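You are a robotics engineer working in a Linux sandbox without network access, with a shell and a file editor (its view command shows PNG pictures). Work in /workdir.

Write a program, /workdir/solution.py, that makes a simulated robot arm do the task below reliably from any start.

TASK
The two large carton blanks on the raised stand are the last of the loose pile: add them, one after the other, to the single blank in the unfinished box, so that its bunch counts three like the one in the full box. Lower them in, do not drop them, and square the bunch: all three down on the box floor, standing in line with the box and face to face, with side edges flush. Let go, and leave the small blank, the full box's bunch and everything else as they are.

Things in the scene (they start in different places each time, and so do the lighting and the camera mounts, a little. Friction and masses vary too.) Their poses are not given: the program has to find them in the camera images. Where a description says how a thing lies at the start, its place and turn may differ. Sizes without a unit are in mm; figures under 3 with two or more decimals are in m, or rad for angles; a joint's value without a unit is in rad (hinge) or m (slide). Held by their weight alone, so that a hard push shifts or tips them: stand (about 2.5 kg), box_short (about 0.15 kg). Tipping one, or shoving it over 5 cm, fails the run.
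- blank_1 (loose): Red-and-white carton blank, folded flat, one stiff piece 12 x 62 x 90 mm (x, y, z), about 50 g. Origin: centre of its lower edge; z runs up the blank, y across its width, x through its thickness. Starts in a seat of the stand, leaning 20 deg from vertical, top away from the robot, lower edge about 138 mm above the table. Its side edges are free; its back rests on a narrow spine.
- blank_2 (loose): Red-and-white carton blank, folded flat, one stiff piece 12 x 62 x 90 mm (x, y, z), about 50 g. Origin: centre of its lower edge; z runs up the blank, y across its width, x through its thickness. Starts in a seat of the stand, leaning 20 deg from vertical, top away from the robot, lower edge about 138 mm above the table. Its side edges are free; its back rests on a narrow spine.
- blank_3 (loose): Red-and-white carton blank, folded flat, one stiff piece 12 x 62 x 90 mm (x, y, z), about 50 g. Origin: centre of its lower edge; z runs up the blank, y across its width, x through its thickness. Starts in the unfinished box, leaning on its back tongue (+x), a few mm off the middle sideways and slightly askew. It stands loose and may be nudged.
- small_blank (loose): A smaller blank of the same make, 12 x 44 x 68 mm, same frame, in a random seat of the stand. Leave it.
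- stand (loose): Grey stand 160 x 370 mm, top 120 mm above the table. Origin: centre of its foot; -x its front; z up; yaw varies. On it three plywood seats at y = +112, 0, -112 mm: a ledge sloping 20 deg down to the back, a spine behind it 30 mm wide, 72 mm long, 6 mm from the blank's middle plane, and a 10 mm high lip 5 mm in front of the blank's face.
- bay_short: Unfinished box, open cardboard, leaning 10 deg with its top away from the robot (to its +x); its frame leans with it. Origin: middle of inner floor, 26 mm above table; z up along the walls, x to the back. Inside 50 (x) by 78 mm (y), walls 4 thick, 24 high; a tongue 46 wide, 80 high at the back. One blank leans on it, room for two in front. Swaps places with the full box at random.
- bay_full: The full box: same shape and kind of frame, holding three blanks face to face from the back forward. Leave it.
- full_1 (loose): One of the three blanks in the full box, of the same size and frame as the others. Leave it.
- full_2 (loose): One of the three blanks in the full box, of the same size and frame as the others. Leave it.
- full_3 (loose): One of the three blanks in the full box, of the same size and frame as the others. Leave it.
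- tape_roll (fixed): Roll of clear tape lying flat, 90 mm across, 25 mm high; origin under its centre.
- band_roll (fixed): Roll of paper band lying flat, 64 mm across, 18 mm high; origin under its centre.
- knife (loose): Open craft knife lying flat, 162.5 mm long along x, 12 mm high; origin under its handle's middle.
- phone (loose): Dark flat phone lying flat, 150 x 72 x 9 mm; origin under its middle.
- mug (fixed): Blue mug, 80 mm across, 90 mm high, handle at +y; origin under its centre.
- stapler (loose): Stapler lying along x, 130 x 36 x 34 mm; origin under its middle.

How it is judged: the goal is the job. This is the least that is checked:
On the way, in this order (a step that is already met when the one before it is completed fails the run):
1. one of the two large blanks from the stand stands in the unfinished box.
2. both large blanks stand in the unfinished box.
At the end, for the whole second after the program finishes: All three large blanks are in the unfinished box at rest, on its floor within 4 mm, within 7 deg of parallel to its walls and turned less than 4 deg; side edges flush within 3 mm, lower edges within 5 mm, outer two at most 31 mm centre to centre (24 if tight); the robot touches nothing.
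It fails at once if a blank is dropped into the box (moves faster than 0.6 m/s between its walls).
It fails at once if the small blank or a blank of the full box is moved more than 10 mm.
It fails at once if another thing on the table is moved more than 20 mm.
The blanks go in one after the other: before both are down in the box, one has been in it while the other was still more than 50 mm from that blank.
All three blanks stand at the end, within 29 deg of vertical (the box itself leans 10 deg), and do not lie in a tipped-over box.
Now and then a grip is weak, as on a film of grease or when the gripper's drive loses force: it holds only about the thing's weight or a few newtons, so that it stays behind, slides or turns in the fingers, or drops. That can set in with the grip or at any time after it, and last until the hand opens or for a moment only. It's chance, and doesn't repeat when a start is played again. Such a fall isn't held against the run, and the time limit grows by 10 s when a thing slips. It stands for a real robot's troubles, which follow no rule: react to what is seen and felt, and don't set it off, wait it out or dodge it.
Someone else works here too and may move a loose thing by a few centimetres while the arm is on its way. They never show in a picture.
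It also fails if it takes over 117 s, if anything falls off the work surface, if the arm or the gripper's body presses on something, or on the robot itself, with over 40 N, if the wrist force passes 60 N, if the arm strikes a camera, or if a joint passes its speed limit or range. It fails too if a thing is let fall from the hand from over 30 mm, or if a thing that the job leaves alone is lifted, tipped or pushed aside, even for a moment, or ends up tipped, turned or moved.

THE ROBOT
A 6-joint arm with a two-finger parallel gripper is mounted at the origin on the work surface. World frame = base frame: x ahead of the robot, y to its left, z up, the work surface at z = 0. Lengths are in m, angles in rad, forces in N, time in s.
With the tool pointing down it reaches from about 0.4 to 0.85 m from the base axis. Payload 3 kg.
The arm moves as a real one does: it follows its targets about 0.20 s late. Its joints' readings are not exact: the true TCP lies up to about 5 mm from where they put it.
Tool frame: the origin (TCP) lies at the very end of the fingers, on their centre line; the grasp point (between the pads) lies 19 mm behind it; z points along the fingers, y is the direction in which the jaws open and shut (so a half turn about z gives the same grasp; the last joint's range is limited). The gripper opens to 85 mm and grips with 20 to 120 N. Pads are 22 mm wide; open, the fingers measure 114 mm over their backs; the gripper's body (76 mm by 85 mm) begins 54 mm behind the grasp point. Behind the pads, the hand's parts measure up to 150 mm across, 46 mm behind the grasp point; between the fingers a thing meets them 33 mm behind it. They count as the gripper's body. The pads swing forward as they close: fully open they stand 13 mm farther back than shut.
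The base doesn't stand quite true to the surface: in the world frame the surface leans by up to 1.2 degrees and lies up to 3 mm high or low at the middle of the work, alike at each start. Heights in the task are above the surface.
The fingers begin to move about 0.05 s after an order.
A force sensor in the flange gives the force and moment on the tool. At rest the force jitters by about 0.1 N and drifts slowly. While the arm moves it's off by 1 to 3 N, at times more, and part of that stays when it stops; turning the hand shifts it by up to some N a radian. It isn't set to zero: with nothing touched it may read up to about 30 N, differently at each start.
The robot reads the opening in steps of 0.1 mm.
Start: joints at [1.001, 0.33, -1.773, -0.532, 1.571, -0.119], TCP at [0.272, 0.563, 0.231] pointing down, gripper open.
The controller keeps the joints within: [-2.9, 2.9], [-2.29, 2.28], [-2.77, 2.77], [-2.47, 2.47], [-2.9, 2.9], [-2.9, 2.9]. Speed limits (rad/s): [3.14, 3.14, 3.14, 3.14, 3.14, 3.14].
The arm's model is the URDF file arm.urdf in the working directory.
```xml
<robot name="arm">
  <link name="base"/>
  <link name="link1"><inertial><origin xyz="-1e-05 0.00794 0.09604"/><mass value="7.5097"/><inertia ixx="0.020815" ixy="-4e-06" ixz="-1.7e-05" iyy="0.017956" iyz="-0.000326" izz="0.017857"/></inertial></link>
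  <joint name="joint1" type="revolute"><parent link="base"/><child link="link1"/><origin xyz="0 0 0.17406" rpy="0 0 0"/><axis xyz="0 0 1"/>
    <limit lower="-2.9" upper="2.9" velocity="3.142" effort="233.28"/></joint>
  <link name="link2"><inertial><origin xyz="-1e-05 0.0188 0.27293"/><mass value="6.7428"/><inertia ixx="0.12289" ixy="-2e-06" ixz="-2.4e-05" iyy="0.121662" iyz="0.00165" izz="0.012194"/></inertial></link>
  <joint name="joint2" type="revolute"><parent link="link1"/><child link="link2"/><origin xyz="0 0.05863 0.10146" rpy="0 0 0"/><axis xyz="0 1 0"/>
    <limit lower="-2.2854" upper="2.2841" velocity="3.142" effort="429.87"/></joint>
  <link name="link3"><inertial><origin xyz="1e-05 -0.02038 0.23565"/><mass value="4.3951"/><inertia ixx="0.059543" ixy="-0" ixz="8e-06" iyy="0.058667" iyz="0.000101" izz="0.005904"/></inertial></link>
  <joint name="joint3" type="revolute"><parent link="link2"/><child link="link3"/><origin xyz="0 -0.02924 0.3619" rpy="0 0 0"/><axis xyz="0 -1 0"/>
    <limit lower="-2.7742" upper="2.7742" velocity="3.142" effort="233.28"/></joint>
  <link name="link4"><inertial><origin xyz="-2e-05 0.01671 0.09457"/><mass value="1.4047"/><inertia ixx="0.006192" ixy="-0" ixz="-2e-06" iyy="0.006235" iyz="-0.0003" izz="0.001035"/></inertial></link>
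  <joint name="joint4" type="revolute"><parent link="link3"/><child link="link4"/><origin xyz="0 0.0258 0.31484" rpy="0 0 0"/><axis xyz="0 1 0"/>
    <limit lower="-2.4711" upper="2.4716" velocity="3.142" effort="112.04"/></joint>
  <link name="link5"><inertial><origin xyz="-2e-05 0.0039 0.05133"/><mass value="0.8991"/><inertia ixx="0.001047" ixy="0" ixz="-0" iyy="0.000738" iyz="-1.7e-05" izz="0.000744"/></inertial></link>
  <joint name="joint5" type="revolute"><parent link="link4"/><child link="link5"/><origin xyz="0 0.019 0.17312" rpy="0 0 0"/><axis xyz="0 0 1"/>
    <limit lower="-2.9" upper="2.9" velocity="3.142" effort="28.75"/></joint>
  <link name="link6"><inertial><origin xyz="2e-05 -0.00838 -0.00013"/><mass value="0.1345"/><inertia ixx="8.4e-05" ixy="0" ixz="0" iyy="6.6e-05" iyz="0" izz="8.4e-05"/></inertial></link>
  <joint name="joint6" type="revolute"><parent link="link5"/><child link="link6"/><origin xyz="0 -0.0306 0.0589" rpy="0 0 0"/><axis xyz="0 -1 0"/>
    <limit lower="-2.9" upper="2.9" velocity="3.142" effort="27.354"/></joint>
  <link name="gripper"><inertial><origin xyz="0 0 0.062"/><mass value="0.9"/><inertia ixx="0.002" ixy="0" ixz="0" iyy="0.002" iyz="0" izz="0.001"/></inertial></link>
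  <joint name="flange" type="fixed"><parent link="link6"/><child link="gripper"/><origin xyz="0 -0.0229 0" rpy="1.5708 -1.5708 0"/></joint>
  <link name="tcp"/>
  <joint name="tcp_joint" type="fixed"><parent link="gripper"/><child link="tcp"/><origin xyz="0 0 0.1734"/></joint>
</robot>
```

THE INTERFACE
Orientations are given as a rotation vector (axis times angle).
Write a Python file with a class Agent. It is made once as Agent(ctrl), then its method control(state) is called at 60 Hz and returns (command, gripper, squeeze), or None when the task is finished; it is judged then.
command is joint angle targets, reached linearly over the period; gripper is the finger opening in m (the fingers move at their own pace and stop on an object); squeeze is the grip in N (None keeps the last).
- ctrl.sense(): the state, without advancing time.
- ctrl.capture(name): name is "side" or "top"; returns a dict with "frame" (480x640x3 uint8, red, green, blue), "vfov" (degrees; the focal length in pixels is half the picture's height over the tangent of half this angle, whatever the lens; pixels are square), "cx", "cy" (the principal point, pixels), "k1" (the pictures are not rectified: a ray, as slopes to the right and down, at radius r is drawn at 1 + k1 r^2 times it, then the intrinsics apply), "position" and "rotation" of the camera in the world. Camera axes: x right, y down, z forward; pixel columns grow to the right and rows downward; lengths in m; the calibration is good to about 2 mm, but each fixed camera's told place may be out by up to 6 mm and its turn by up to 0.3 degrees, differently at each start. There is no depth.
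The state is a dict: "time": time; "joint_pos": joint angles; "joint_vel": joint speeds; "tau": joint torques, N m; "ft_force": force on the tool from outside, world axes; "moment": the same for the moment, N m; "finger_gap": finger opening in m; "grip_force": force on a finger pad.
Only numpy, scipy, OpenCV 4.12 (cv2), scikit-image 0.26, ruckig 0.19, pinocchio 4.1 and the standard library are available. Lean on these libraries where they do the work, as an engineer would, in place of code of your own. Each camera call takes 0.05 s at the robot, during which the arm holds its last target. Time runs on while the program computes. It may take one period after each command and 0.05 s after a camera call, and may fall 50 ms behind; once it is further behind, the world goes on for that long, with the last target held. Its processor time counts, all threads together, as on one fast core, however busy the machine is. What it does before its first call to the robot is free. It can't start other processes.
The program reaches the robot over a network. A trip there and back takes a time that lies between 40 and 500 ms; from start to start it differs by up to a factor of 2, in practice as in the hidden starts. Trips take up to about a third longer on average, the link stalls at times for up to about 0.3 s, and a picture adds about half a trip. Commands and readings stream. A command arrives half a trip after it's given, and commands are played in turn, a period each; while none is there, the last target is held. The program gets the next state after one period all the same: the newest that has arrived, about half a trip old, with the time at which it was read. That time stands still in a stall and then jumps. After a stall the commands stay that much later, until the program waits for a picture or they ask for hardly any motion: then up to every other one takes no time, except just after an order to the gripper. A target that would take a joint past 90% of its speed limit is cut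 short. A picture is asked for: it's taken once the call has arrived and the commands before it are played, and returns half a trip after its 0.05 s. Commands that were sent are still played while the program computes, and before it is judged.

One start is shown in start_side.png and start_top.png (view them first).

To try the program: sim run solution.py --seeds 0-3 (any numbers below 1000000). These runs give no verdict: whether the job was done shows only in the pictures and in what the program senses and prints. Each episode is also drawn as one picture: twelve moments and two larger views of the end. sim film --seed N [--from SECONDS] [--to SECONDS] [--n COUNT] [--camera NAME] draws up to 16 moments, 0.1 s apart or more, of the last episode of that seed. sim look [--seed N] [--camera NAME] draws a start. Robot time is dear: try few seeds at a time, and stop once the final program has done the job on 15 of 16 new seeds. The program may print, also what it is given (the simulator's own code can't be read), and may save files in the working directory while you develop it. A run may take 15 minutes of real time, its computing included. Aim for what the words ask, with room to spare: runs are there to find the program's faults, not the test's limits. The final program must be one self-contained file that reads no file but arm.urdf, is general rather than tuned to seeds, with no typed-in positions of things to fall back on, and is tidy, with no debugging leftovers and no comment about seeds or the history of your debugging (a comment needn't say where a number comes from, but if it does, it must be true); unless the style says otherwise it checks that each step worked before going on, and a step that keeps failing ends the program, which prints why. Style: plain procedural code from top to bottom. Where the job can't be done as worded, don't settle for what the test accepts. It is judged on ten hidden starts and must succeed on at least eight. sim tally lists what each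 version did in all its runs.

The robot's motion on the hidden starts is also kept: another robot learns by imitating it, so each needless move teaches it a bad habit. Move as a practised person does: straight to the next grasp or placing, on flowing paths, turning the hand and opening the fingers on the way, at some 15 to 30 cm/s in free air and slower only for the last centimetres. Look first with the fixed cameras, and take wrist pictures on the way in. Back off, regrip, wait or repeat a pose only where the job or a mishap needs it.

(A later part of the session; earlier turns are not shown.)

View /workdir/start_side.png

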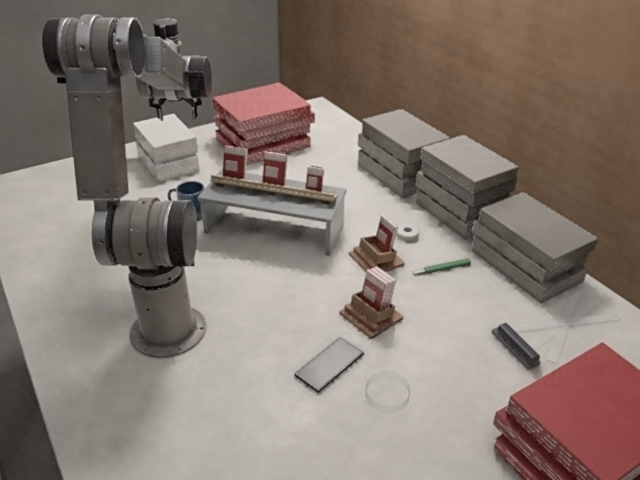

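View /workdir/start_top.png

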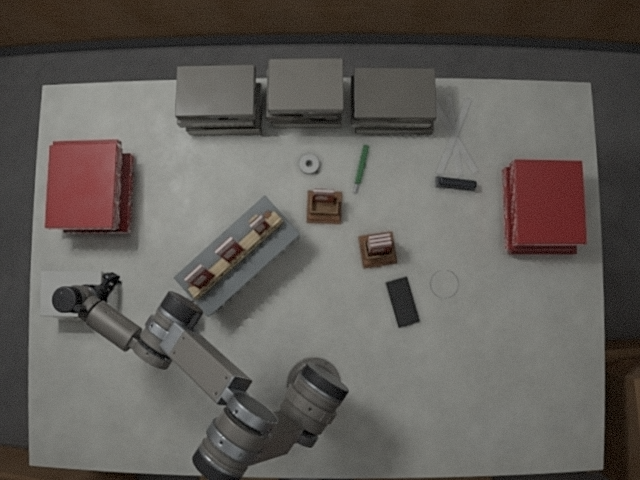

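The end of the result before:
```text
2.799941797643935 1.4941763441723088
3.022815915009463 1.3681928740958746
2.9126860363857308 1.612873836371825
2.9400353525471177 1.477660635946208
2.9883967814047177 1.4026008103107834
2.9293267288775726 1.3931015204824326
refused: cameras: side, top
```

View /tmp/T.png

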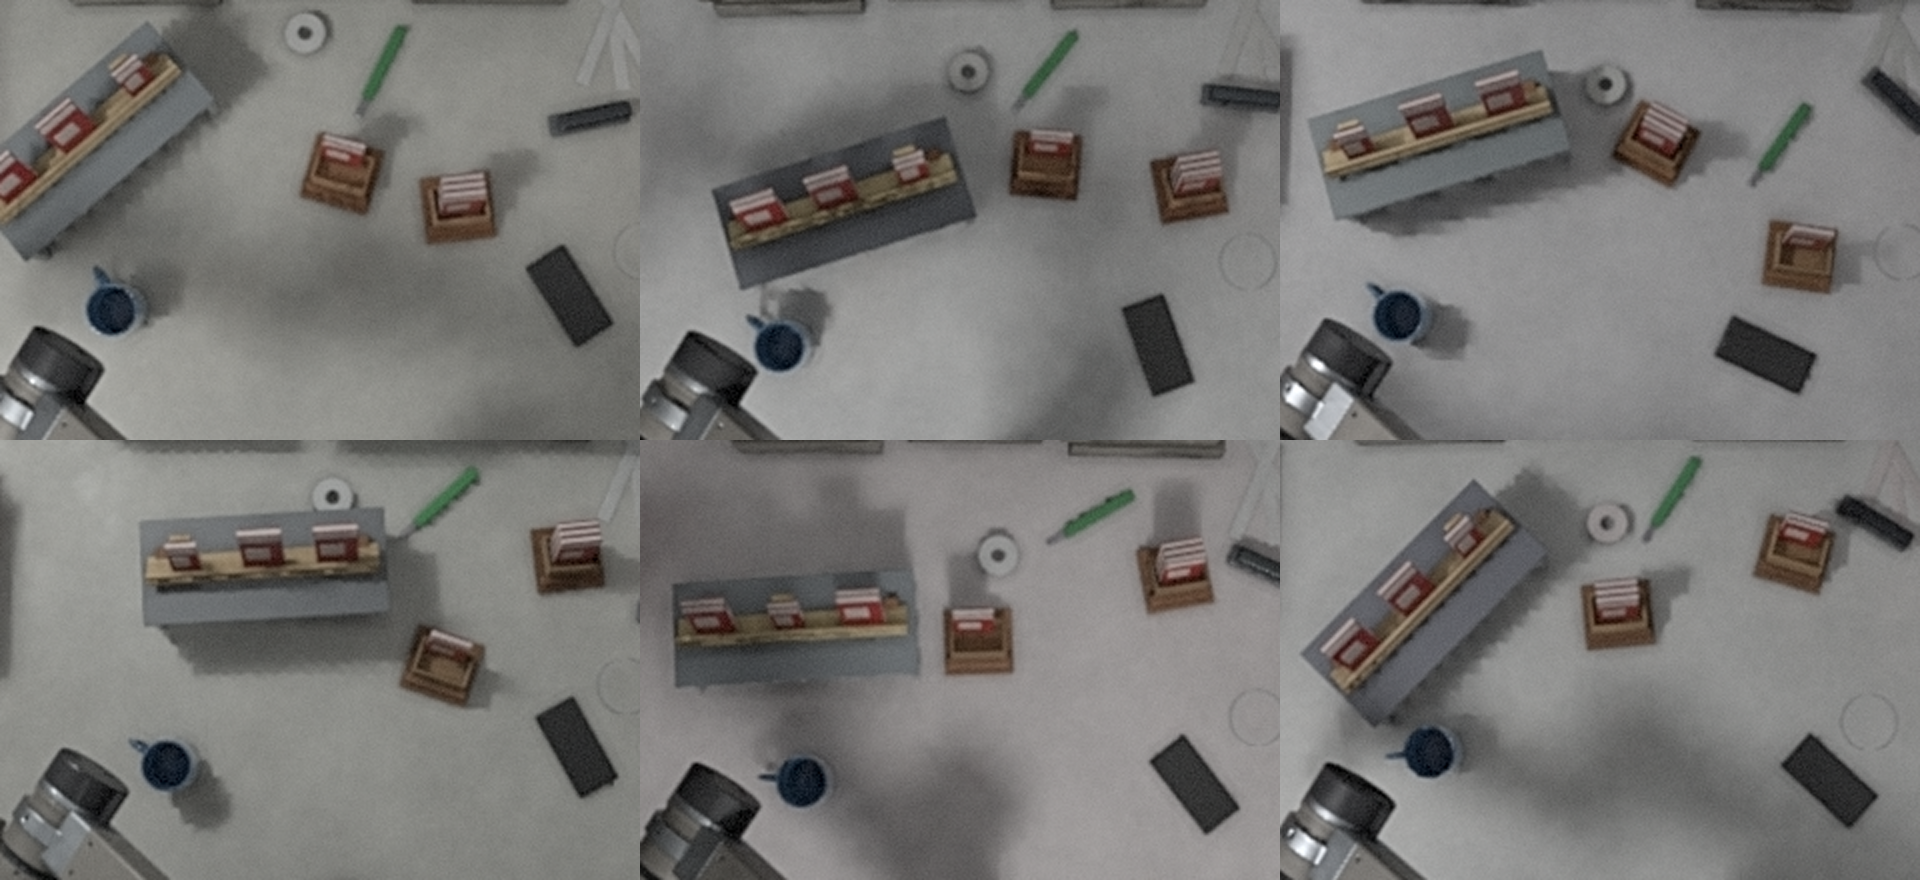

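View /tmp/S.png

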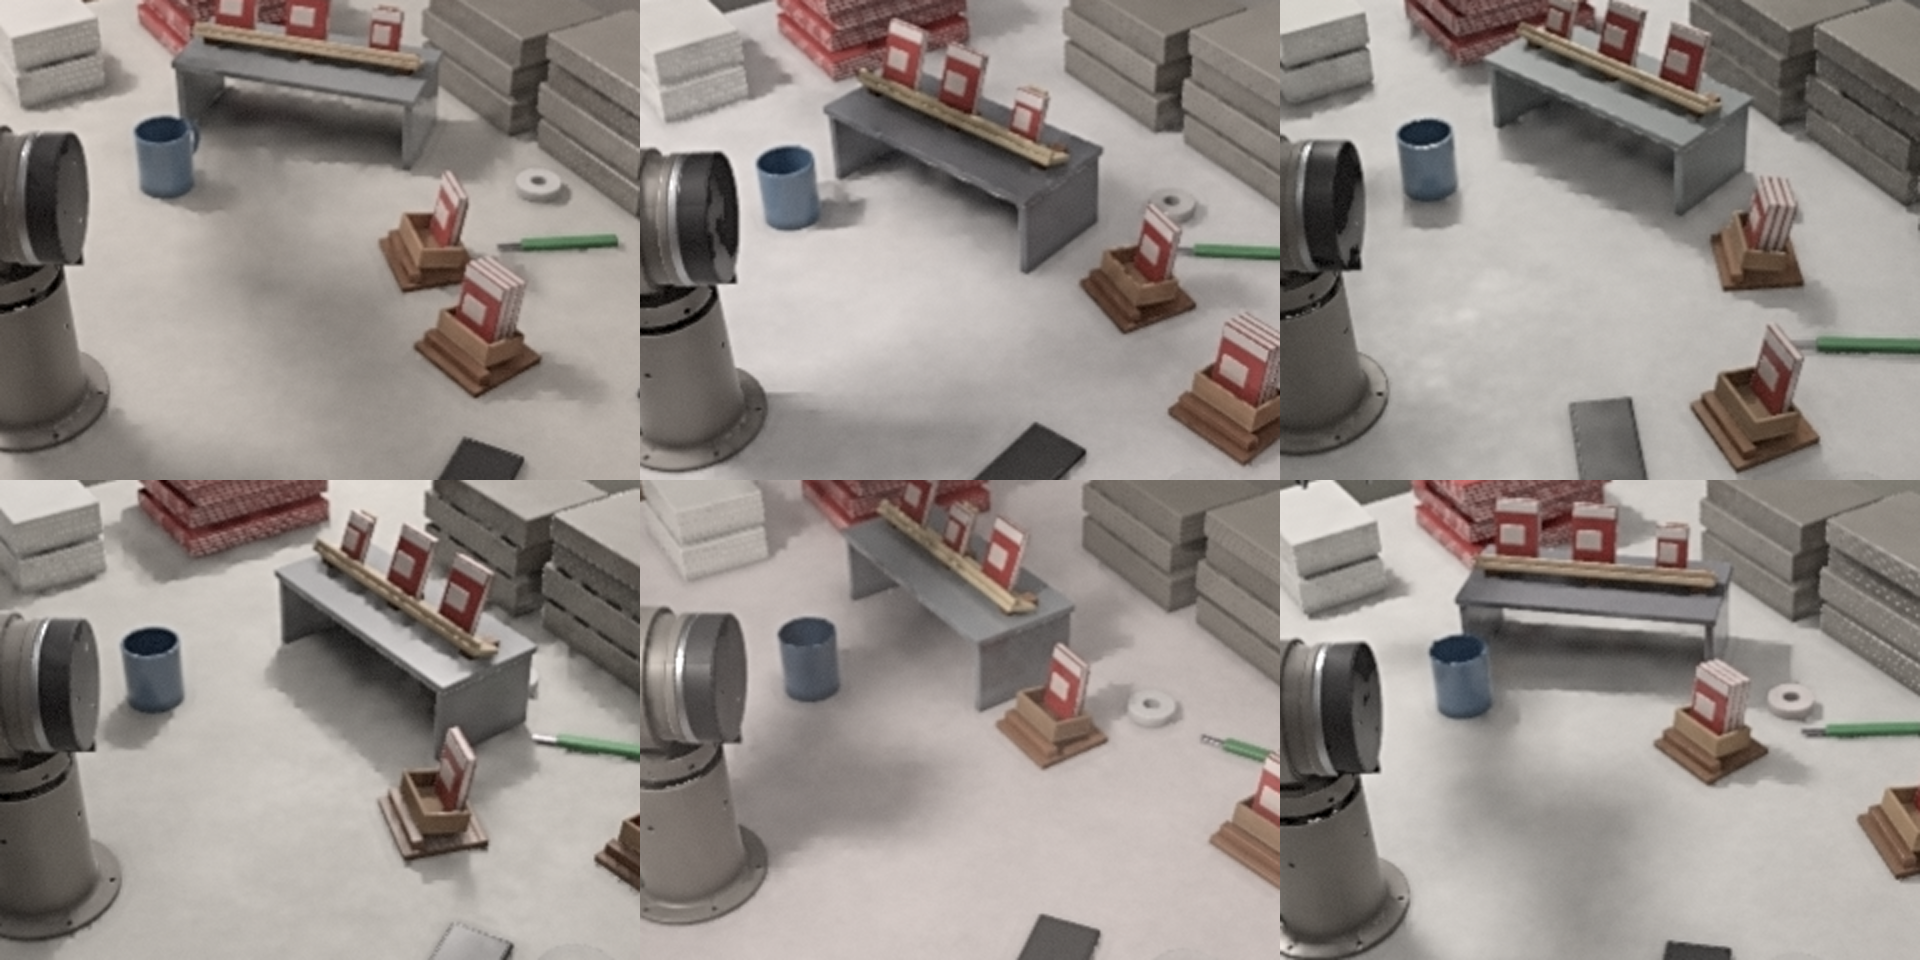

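```bash
cd /workdir; cat > /tmp/z.py <<'E'
import pickle,cv2,numpy as np
def im(s,c):
    d=pickle.load(open(f'data/s{s}.pkl','rb')); return ((d[c][1]['frame'].astype(float)+d[c+2][1]['frame'])/2)[:,:,::-1]
def crop(s,c,x,y,r=32,k=8,g=1.2):
    return cv2.resize(np.clip(im(s,c)[y-r:y+r,x-r:x+r]*g,0,255).astype(np.uint8),None,fx=k,fy=k,interpolation=cv2.INTER_CUBIC)
a=[crop(2,1,378,330,40,6),crop(2,1,378,248,40,6),crop(3,1,356,284,40,6),crop(0,1,380,292,40,6)]
b=[crop(5,1,270,162,40,6),crop(4,1,322,175,40,6),crop(3,1,368,195,40,6),crop(5,1,335,168,40,6)]
c=[crop(2,0,400,256,30,8,1.6),crop(5,0,309,216,30,8,1.6),crop(3,0,108,280,40,6,1.6),crop(3,1,165,100,40,6)]
cv2.imwrite('/tmp/z.png',np.vstack([np.hstack(a),np.hstack(b),np.hstack(c)]))
E
python3 /tmp/z.py
```

View /tmp/z.png

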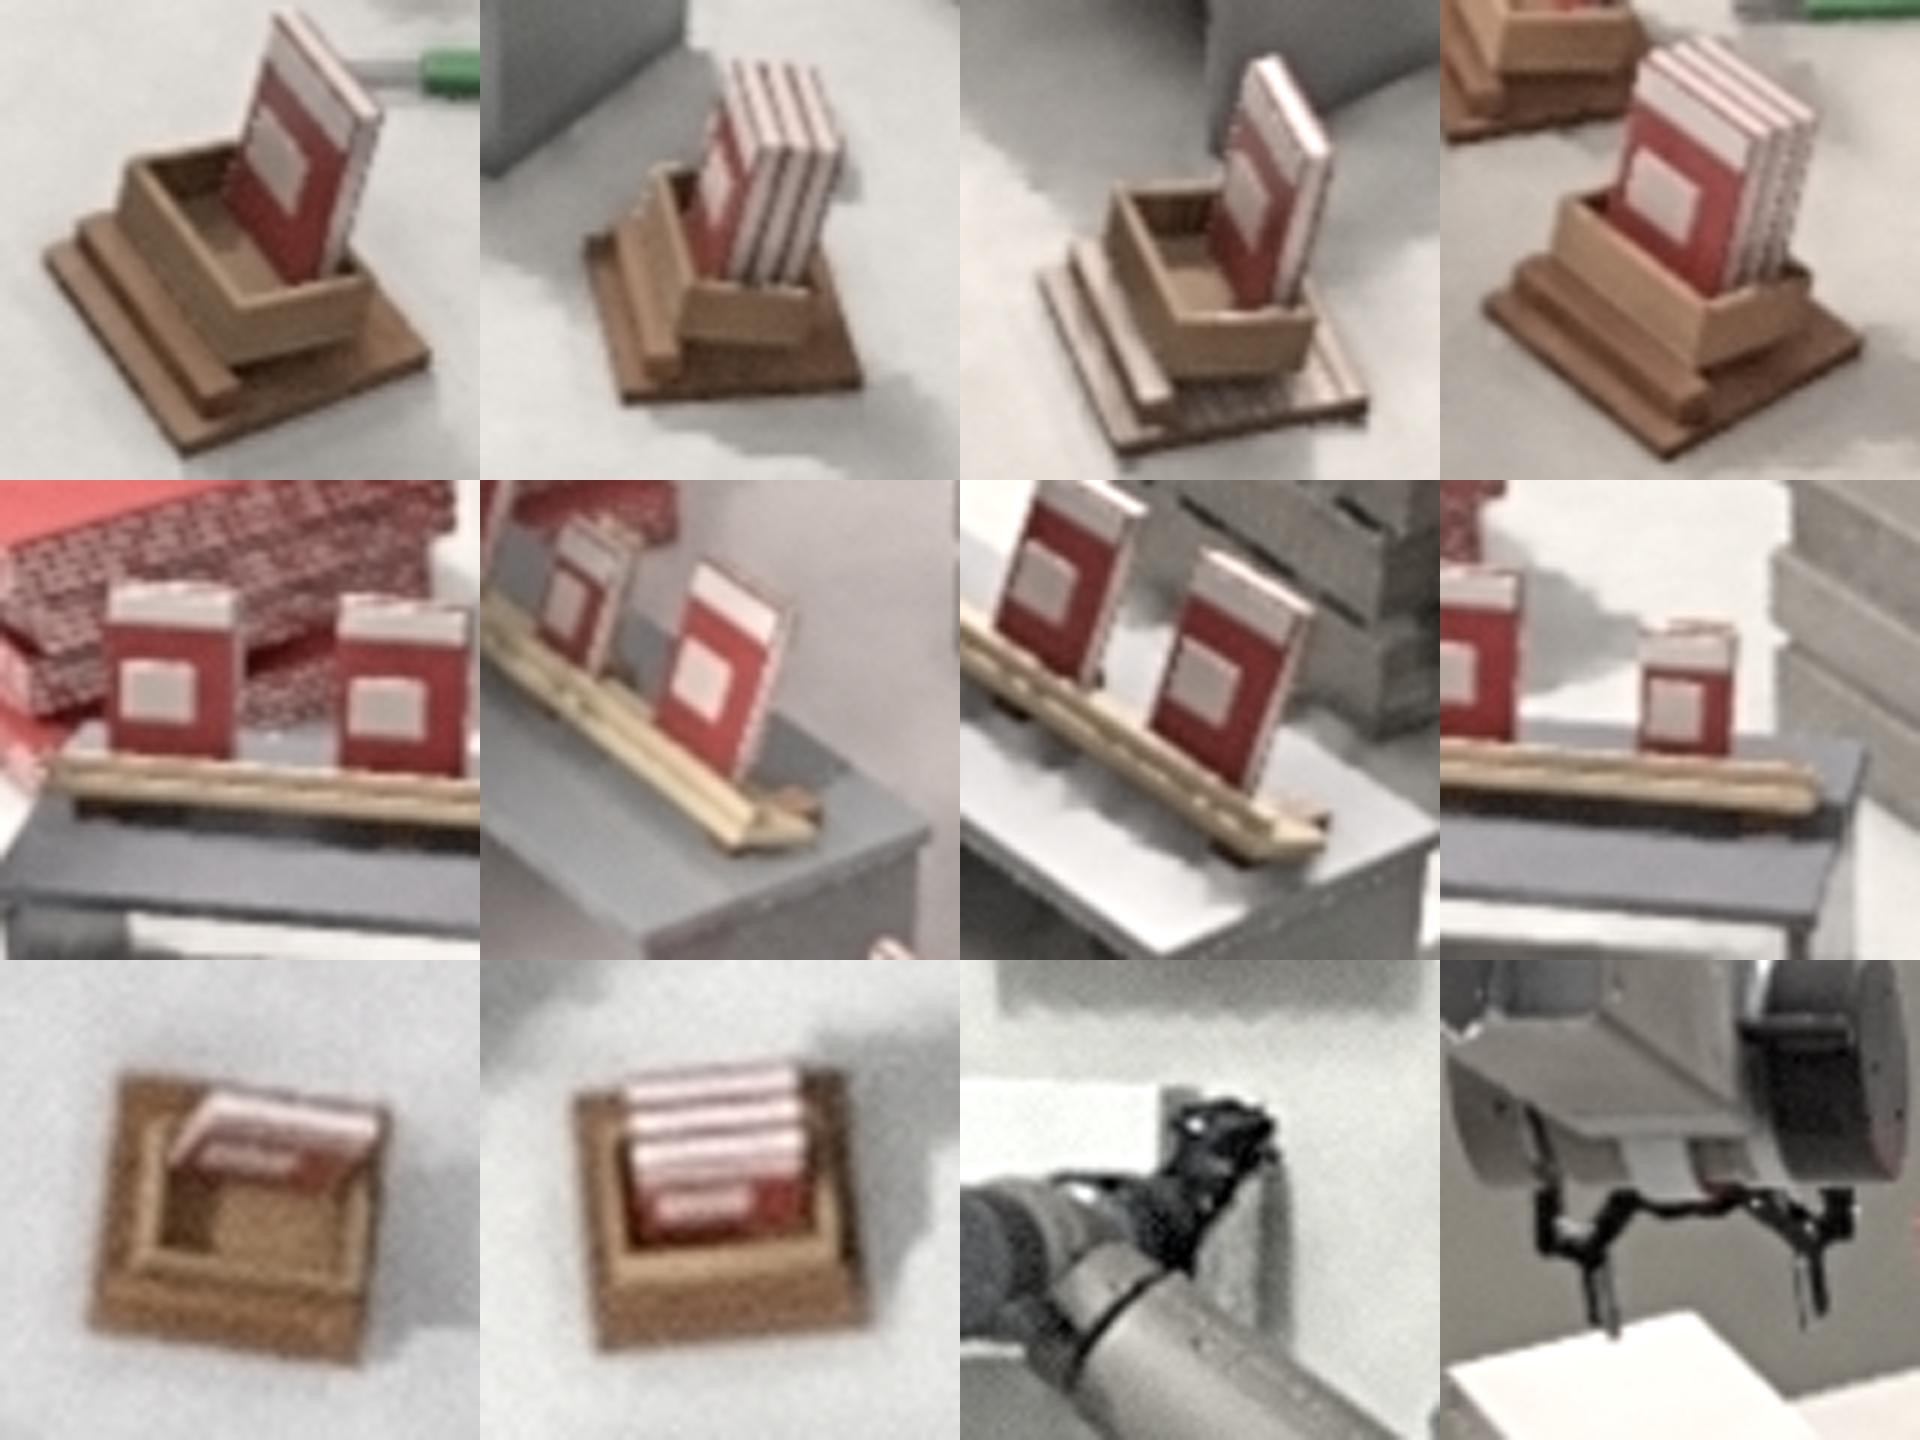

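```bash
cd /workdir; cat > probe2.py <<'E'
import numpy as np, pickle, pinocchio as pin
from scipy.spatial.transform import Rotation as Rot
M=pin.buildModelFromUrdf('arm.urdf'); D=M.createData(); F=M.getFrameId('tcp')
def fk(q):
    pin.framesForwardKinematics(M,D,q); return D.oMf[F].homogeneous.copy()
def ik(T,q):
    q=q.copy()
    for _ in range(200):
        e=pin.log6(pin.SE3(np.linalg.inv(fk(q))@T)).vector
        if np.linalg.norm(e)<1e-6: return q
        J=pin.computeFrameJacobian(M,D,q,F)
        d=np.linalg.solve(J.T@J+1e-5*np.eye(6),J.T@e); q+=d*min(1,.2/abs(d).max())
    return None
def pose(x,y,z,yaw,tilt):
    T=np.eye(4); T[:3,3]=x,y,z; T[:3,:3]=Rot.from_euler('ZY',[yaw,tilt],degrees=True).as_matrix()@np.diag([-1,1,-1]); return T
Q0=np.array([1.001, 0.33, -1.773, -0.532, 1.571, -0.119])
POS=[((.55,.3,.30,30,10),.085),((.62,.1,.30,10,10),.085),((.55,-.05,.2,-10,0),.062),((.55,-.28,.2,10,0),.062),
 ((.25,-.55,.45,-40,0),.085),((.15,-.62,.55,-40,0),.062),((.15,-.62,.55,-120,0),.062),((.15,-.62,.55,-120,0),.085),((.15,-.62,.55,-80,0),.085),((.45,-.2,.45,-25,-35),.085)]
class Agent:
    def __init__(s,c): s.c=c; s.g=s.run(); s.log=[]
    def control(s,st):
        r=next(s.g,None)
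        if r is not None: s.log.append((st,r))
        return r
    def run(s):
        q=s.c.sense()['joint_pos']; out=[]
        def look():
            for n in ('side','top'):
                d=s.c.capture(n); out.append((n,d,s.c.sense()))
        look()
        for p,g in POS:
            q1=ik(pose(*p),q); n=int(60*max(.7,abs(q1-q).max()*1.8))
            for i in range(1,n+25):
                u=min(1,i/n); yield q+(q1-q)*u**3*(10-15*u+6*u*u),g,None
            q=q1; look()
        pickle.dump((out,s.log),open(f"data/g_{out[0][1]['position'][0]:.4f}.pkl",'wb'))
if __name__=='__main__':
    np.set_printoptions(precision=3,suppress=True)
    print(fk(Q0)); q=Q0
    for p,g in POS: q=ik(pose(*p),q); print(q)
    for tilt in (0,10,20):
      for z in (.19,.28):
        print(tilt,z,[ (r,None if (q:=ik(pose(r*.8,r*.6,z,30,tilt),Q0)) is None else round(q[2],2)) for r in (.45,.7,.74,.78,.82,.86)])
E
python3 probe2.py
```

```text
[[ 0.436  0.9   -0.     0.272]
 [ 0.9   -0.436 -0.     0.563]
 [-0.    -0.    -1.     0.231]
 [ 0.     0.     0.     1.   ]]
[ 0.389  0.346 -1.392  0.005  1.548 -3.274]
[ 0.049  0.35  -1.386  0.007  1.549 -3.265]
[-0.225  0.207 -2.064 -0.7    1.571 -3.192]
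[-0.591  0.36  -1.848 -0.637  1.571 -3.908]
[-1.267  0.155 -1.276  0.14   1.571 -3.711]
[-1.45   0.377 -0.642  0.551  1.571 -3.893]
[-1.45   0.377 -0.642  0.551  1.571 -2.497]
[-1.45   0.377 -0.642  0.551  1.571 -2.497]
[-1.45   0.377 -0.642  0.551  1.571 -3.195]
[-0.618 -0.374 -2.295 -0.954  1.675 -3.291]
0 0.19 [(0.45, np.float64(-2.38)), (0.7, np.float64(-1.55)), (0.74, np.float64(-1.38)), (0.78, np.float64(-1.18)), (0.82, np.float64(-0.95)), (0.86, np.float64(-0.66))]
0 0.28 [(0.45, np.float64(-2.19)), (0.7, np.float64(-1.4)), (0.74, np.float64(-1.22)), (0.78, np.float64(-1.02)), (0.82, np.float64(-0.76)), (0.86, np.float64(-0.35))]
10 0.19 [(0.45, np.float64(-2.2)), (0.7, np.float64(-1.31)), (0.74, np.float64(-1.11)), (0.78, np.float64(-0.87)), (0.82, np.float64(-0.54)), (0.86, None)]
10 0.28 [(0.45, np.float64(-1.99)), (0.7, np.float64(-1.12)), (0.74, np.float64(-0.9)), (0.78, np.float64(-0.61)), (0.82, None), (0.86, None)]
20 0.19 [(0.45, np.float64(-2.0)), (0.7, np.float64(-1.01)), (0.74, np.float64(-0.74)), (0.78, np.float64(-0.31)), (0.82, None), (0.86, None)]
20 0.28 [(0.45, np.float64(-1.79)), (0.7, np.float64(-0.75)), (0.74, np.float64(-0.36)), (0.78, None), (0.82, None), (0.86, None)]
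```

```bash
cd /workdir; sed -i 's/np.diag(\[-1,1,-1\])/np.diag([1,-1,-1])/' probe2.py; python3 probe2.py | head -14; sim run probe2.py --seeds 6-7; ls data
```

```text
[[ 0.436  0.9   -0.     0.272]
 [ 0.9   -0.436 -0.     0.563]
 [-0.    -0.    -1.     0.231]
 [ 0.     0.     0.     1.   ]]
[ 0.389  0.346 -1.392  0.005  1.548 -0.132]
[ 0.049  0.35  -1.386  0.007  1.549 -0.123]
[-0.225  0.207 -2.064 -0.7    1.571 -0.051]
[-0.591  0.36  -1.848 -0.637  1.571 -0.766]
[-1.267  0.155 -1.276  0.14   1.571 -0.569]
[-1.45   0.377 -0.642  0.551  1.571 -0.752]
[-1.45   0.377 -0.642  0.551  1.571  0.644]
[-1.45   0.377 -0.642  0.551  1.571  0.644]
[-1.45   0.377 -0.642  0.551  1.571 -0.054]
[-0.618 -0.374 -2.295 -0.954  1.675 -0.149]
seed 6: ran (29.02 s, 0.06 s of it while the program computed)
  peaks (forces smoothed over 0.04 s; joint_speed as a share of its limit): {'wrist_N': 1.84, 'joint_speed': 0.33}
seed 7: ran (29.82 s)
  peaks (forces smoothed over 0.04 s; joint_speed as a share of its limit): {'wrist_N': 2.79, 'joint_speed': 0.33}
seed 6 drawn, picture: /workdir/pics/film_8_6.png
seed 7 drawn, picture: /workdir/pics/film_8_7.png
2 run
g_-0.2219.pkl
g_-0.2398.pkl
s0.pkl
s1.pkl
s2.pkl
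s3.pkl
s4.pkl
s5.pkl
```

```bash
cd /workdir; cat > /tmp/z.py <<'E'
import pickle,cv2,numpy as np,sys
sys.path.insert(0,'.')
from probe2 import *
out,log=pickle.load(open('data/g_-0.2219.pkl','rb'))
def proj(d,P):
    p=Rot.from_rotvec(d['rotation']).inv().apply(P-d['position']); r=p[:2]/p[2]; f=240/np.tan(np.radians(d['vfov']/2))
    return r*(1+d['k1']*r@r)*f+[d['cx'],d['cy']],f/p[2]
for cam in ('side','top'):
  L=[]
  for n,d,st in out:
    if n!=cam: continue
    T=fk(st['joint_pos']); u,s=proj(d,T[:3,3]-.04*T[:3,2]); k=480/(s*(.24 if cam=='side' else .4))
    L.append(cv2.warpAffine(d['frame'][:,:,::-1],np.array([[k,0,240-k*u[0]],[0,k,240-k*u[1]]]),(480,480),flags=cv2.INTER_CUBIC))
  L.append(L[0]*0)
  cv2.imwrite(f'/tmp/z_{cam}.png',np.vstack([np.hstack(L[i:i+4]) for i in (0,4,8)]))
np.set_printoptions(precision=3,suppress=True,linewidth=150)
for st,r in log[:140:5]: print(round(st['time'],3),1000*(fk(r[0])[:3,3]-fk(st['joint_pos'])[:3,3]),st['ft_force'])
for (n,d,st),p in zip(out[2::2],POS): print(1000*(fk(st['joint_pos'])[:3,3]-p[0][:3]),st['ft_force'],st['moment'],st['finger_gap'])
E
python3 /tmp/z.py
```

View /tmp/z_side.png

View /tmp/z_top.png

```text
0.0 [ 0.012 -0.005  0.002] [-3.708 10.332  1.097]
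0.775 [ 2.364 -0.976  0.376] [-3.522 10.197  1.095]
0.858 [12.784 -5.441  2.055] [-3.529 10.439  0.885]
0.942 [ 34.138 -15.432   5.615] [-3.605 10.498  0.851]
0.95 [ 65.984 -32.567  11.263] [-3.626 10.291  1.067]
0.95 [105.26  -57.817  18.874] [-3.626 10.291  1.067]
1.192 [146.067 -89.966  28.223] [-4.087  9.99   2.251]
1.267 [ 184.229 -127.244   38.274] [-4.308 10.495  1.048]
1.358 [ 216.008 -166.726   47.24 ] [-4.482 10.752  1.637]
1.442 [ 237.173 -201.535   54.846] [-6.196 11.479  0.808]
1.517 [ 243.406 -225.589   59.254] [-5.83   9.858  1.227]
1.6 [ 232.004 -233.9     59.154] [-6.765 10.173  1.375]
1.692 [ 202.487 -223.387   53.909] [-6.358 11.15   0.124]
1.767 [ 169.938 -202.835   46.664] [-4.    11.437  0.251]
1.858 [ 127.065 -168.767   36.152] [-3.416 10.426 -0.06 ]
1.933 [  93.864 -136.61    27.925] [-2.489 10.183 -0.841]
2.017 [ 61.959 -99.699  18.946] [-0.793  9.587  0.139]
2.1 [ 37.428 -65.869  10.969] [-1.769  8.546  0.26 ]
2.192 [ 19.19  -36.426   4.187] [-1.11   7.312 -1.149]
3.125 [ 2.419 -4.396 -0.029] [-1.204  7.901  0.607]
3.208 [ 11.608 -21.93   -0.016] [-1.429  7.978  0.545]
3.275 [ 26.824 -54.396  -0.01 ] [-1.4    8.345  0.283]
3.375 [ 43.47  -96.936  -0.007] [-1.574  7.857  0.48 ]
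3.433 [  56.848 -140.366   -0.006] [-2.057  9.438  0.381]
3.533 [  61.871 -169.151   -0.086] [-3.25   8.652 -0.17 ]
3.625 [  56.606 -171.256   -0.34 ] [-3.229  9.352  0.836]
3.708 [  44.542 -148.853   -0.269] [-2.483  9.051  0.342]
3.792 [  30.404 -114.232   -0.102] [-1.331  8.288  0.717]
[-0.601  1.032  0.651] [-1.833  8.15   0.485] [ 0.258 -0.054 -0.154] 0.08503000000000001
[-0.007  0.012  0.041] [-1.04   5.899 -0.183] [ 0.174 -0.1   -0.159] 0.08503000000000001
[ 0.07   0.063 -0.136] [-0.207  4.484  1.037] [ 0.104  0.03  -0.126] 0.062040000000000005
[0.032 0.126 0.205] [-0.288  5.282  1.879] [ 0.108  0.032 -0.097] 0.062040000000000005
[ 0.185 -0.003 -0.379] [-1.613  1.023  0.772] [ 0.014  0.074 -0.042] 0.08503000000000001
[0.073 0.173 0.312] [-1.814  1.406  1.807] [ 0.026  0.121 -0.066] 0.062040000000000005
[0.006 0.002 0.001] [-9.504 -0.353  1.389] [0.033 0.293 0.315] 0.062040000000000005
[0.005 0.001 0.005] [-8.885  0.014  1.481] [0.044 0.291 0.303] 0.08503000000000001
[0.005 0.001 0.003] [-5.22   0.08   0.725] [-0.008  0.175  0.107] 0.08503000000000001
[ 0.003 -0.03   0.005] [-0.772  1.744  5.448] [ 0.094  0.455 -0.041] 0.08503000000000001
```

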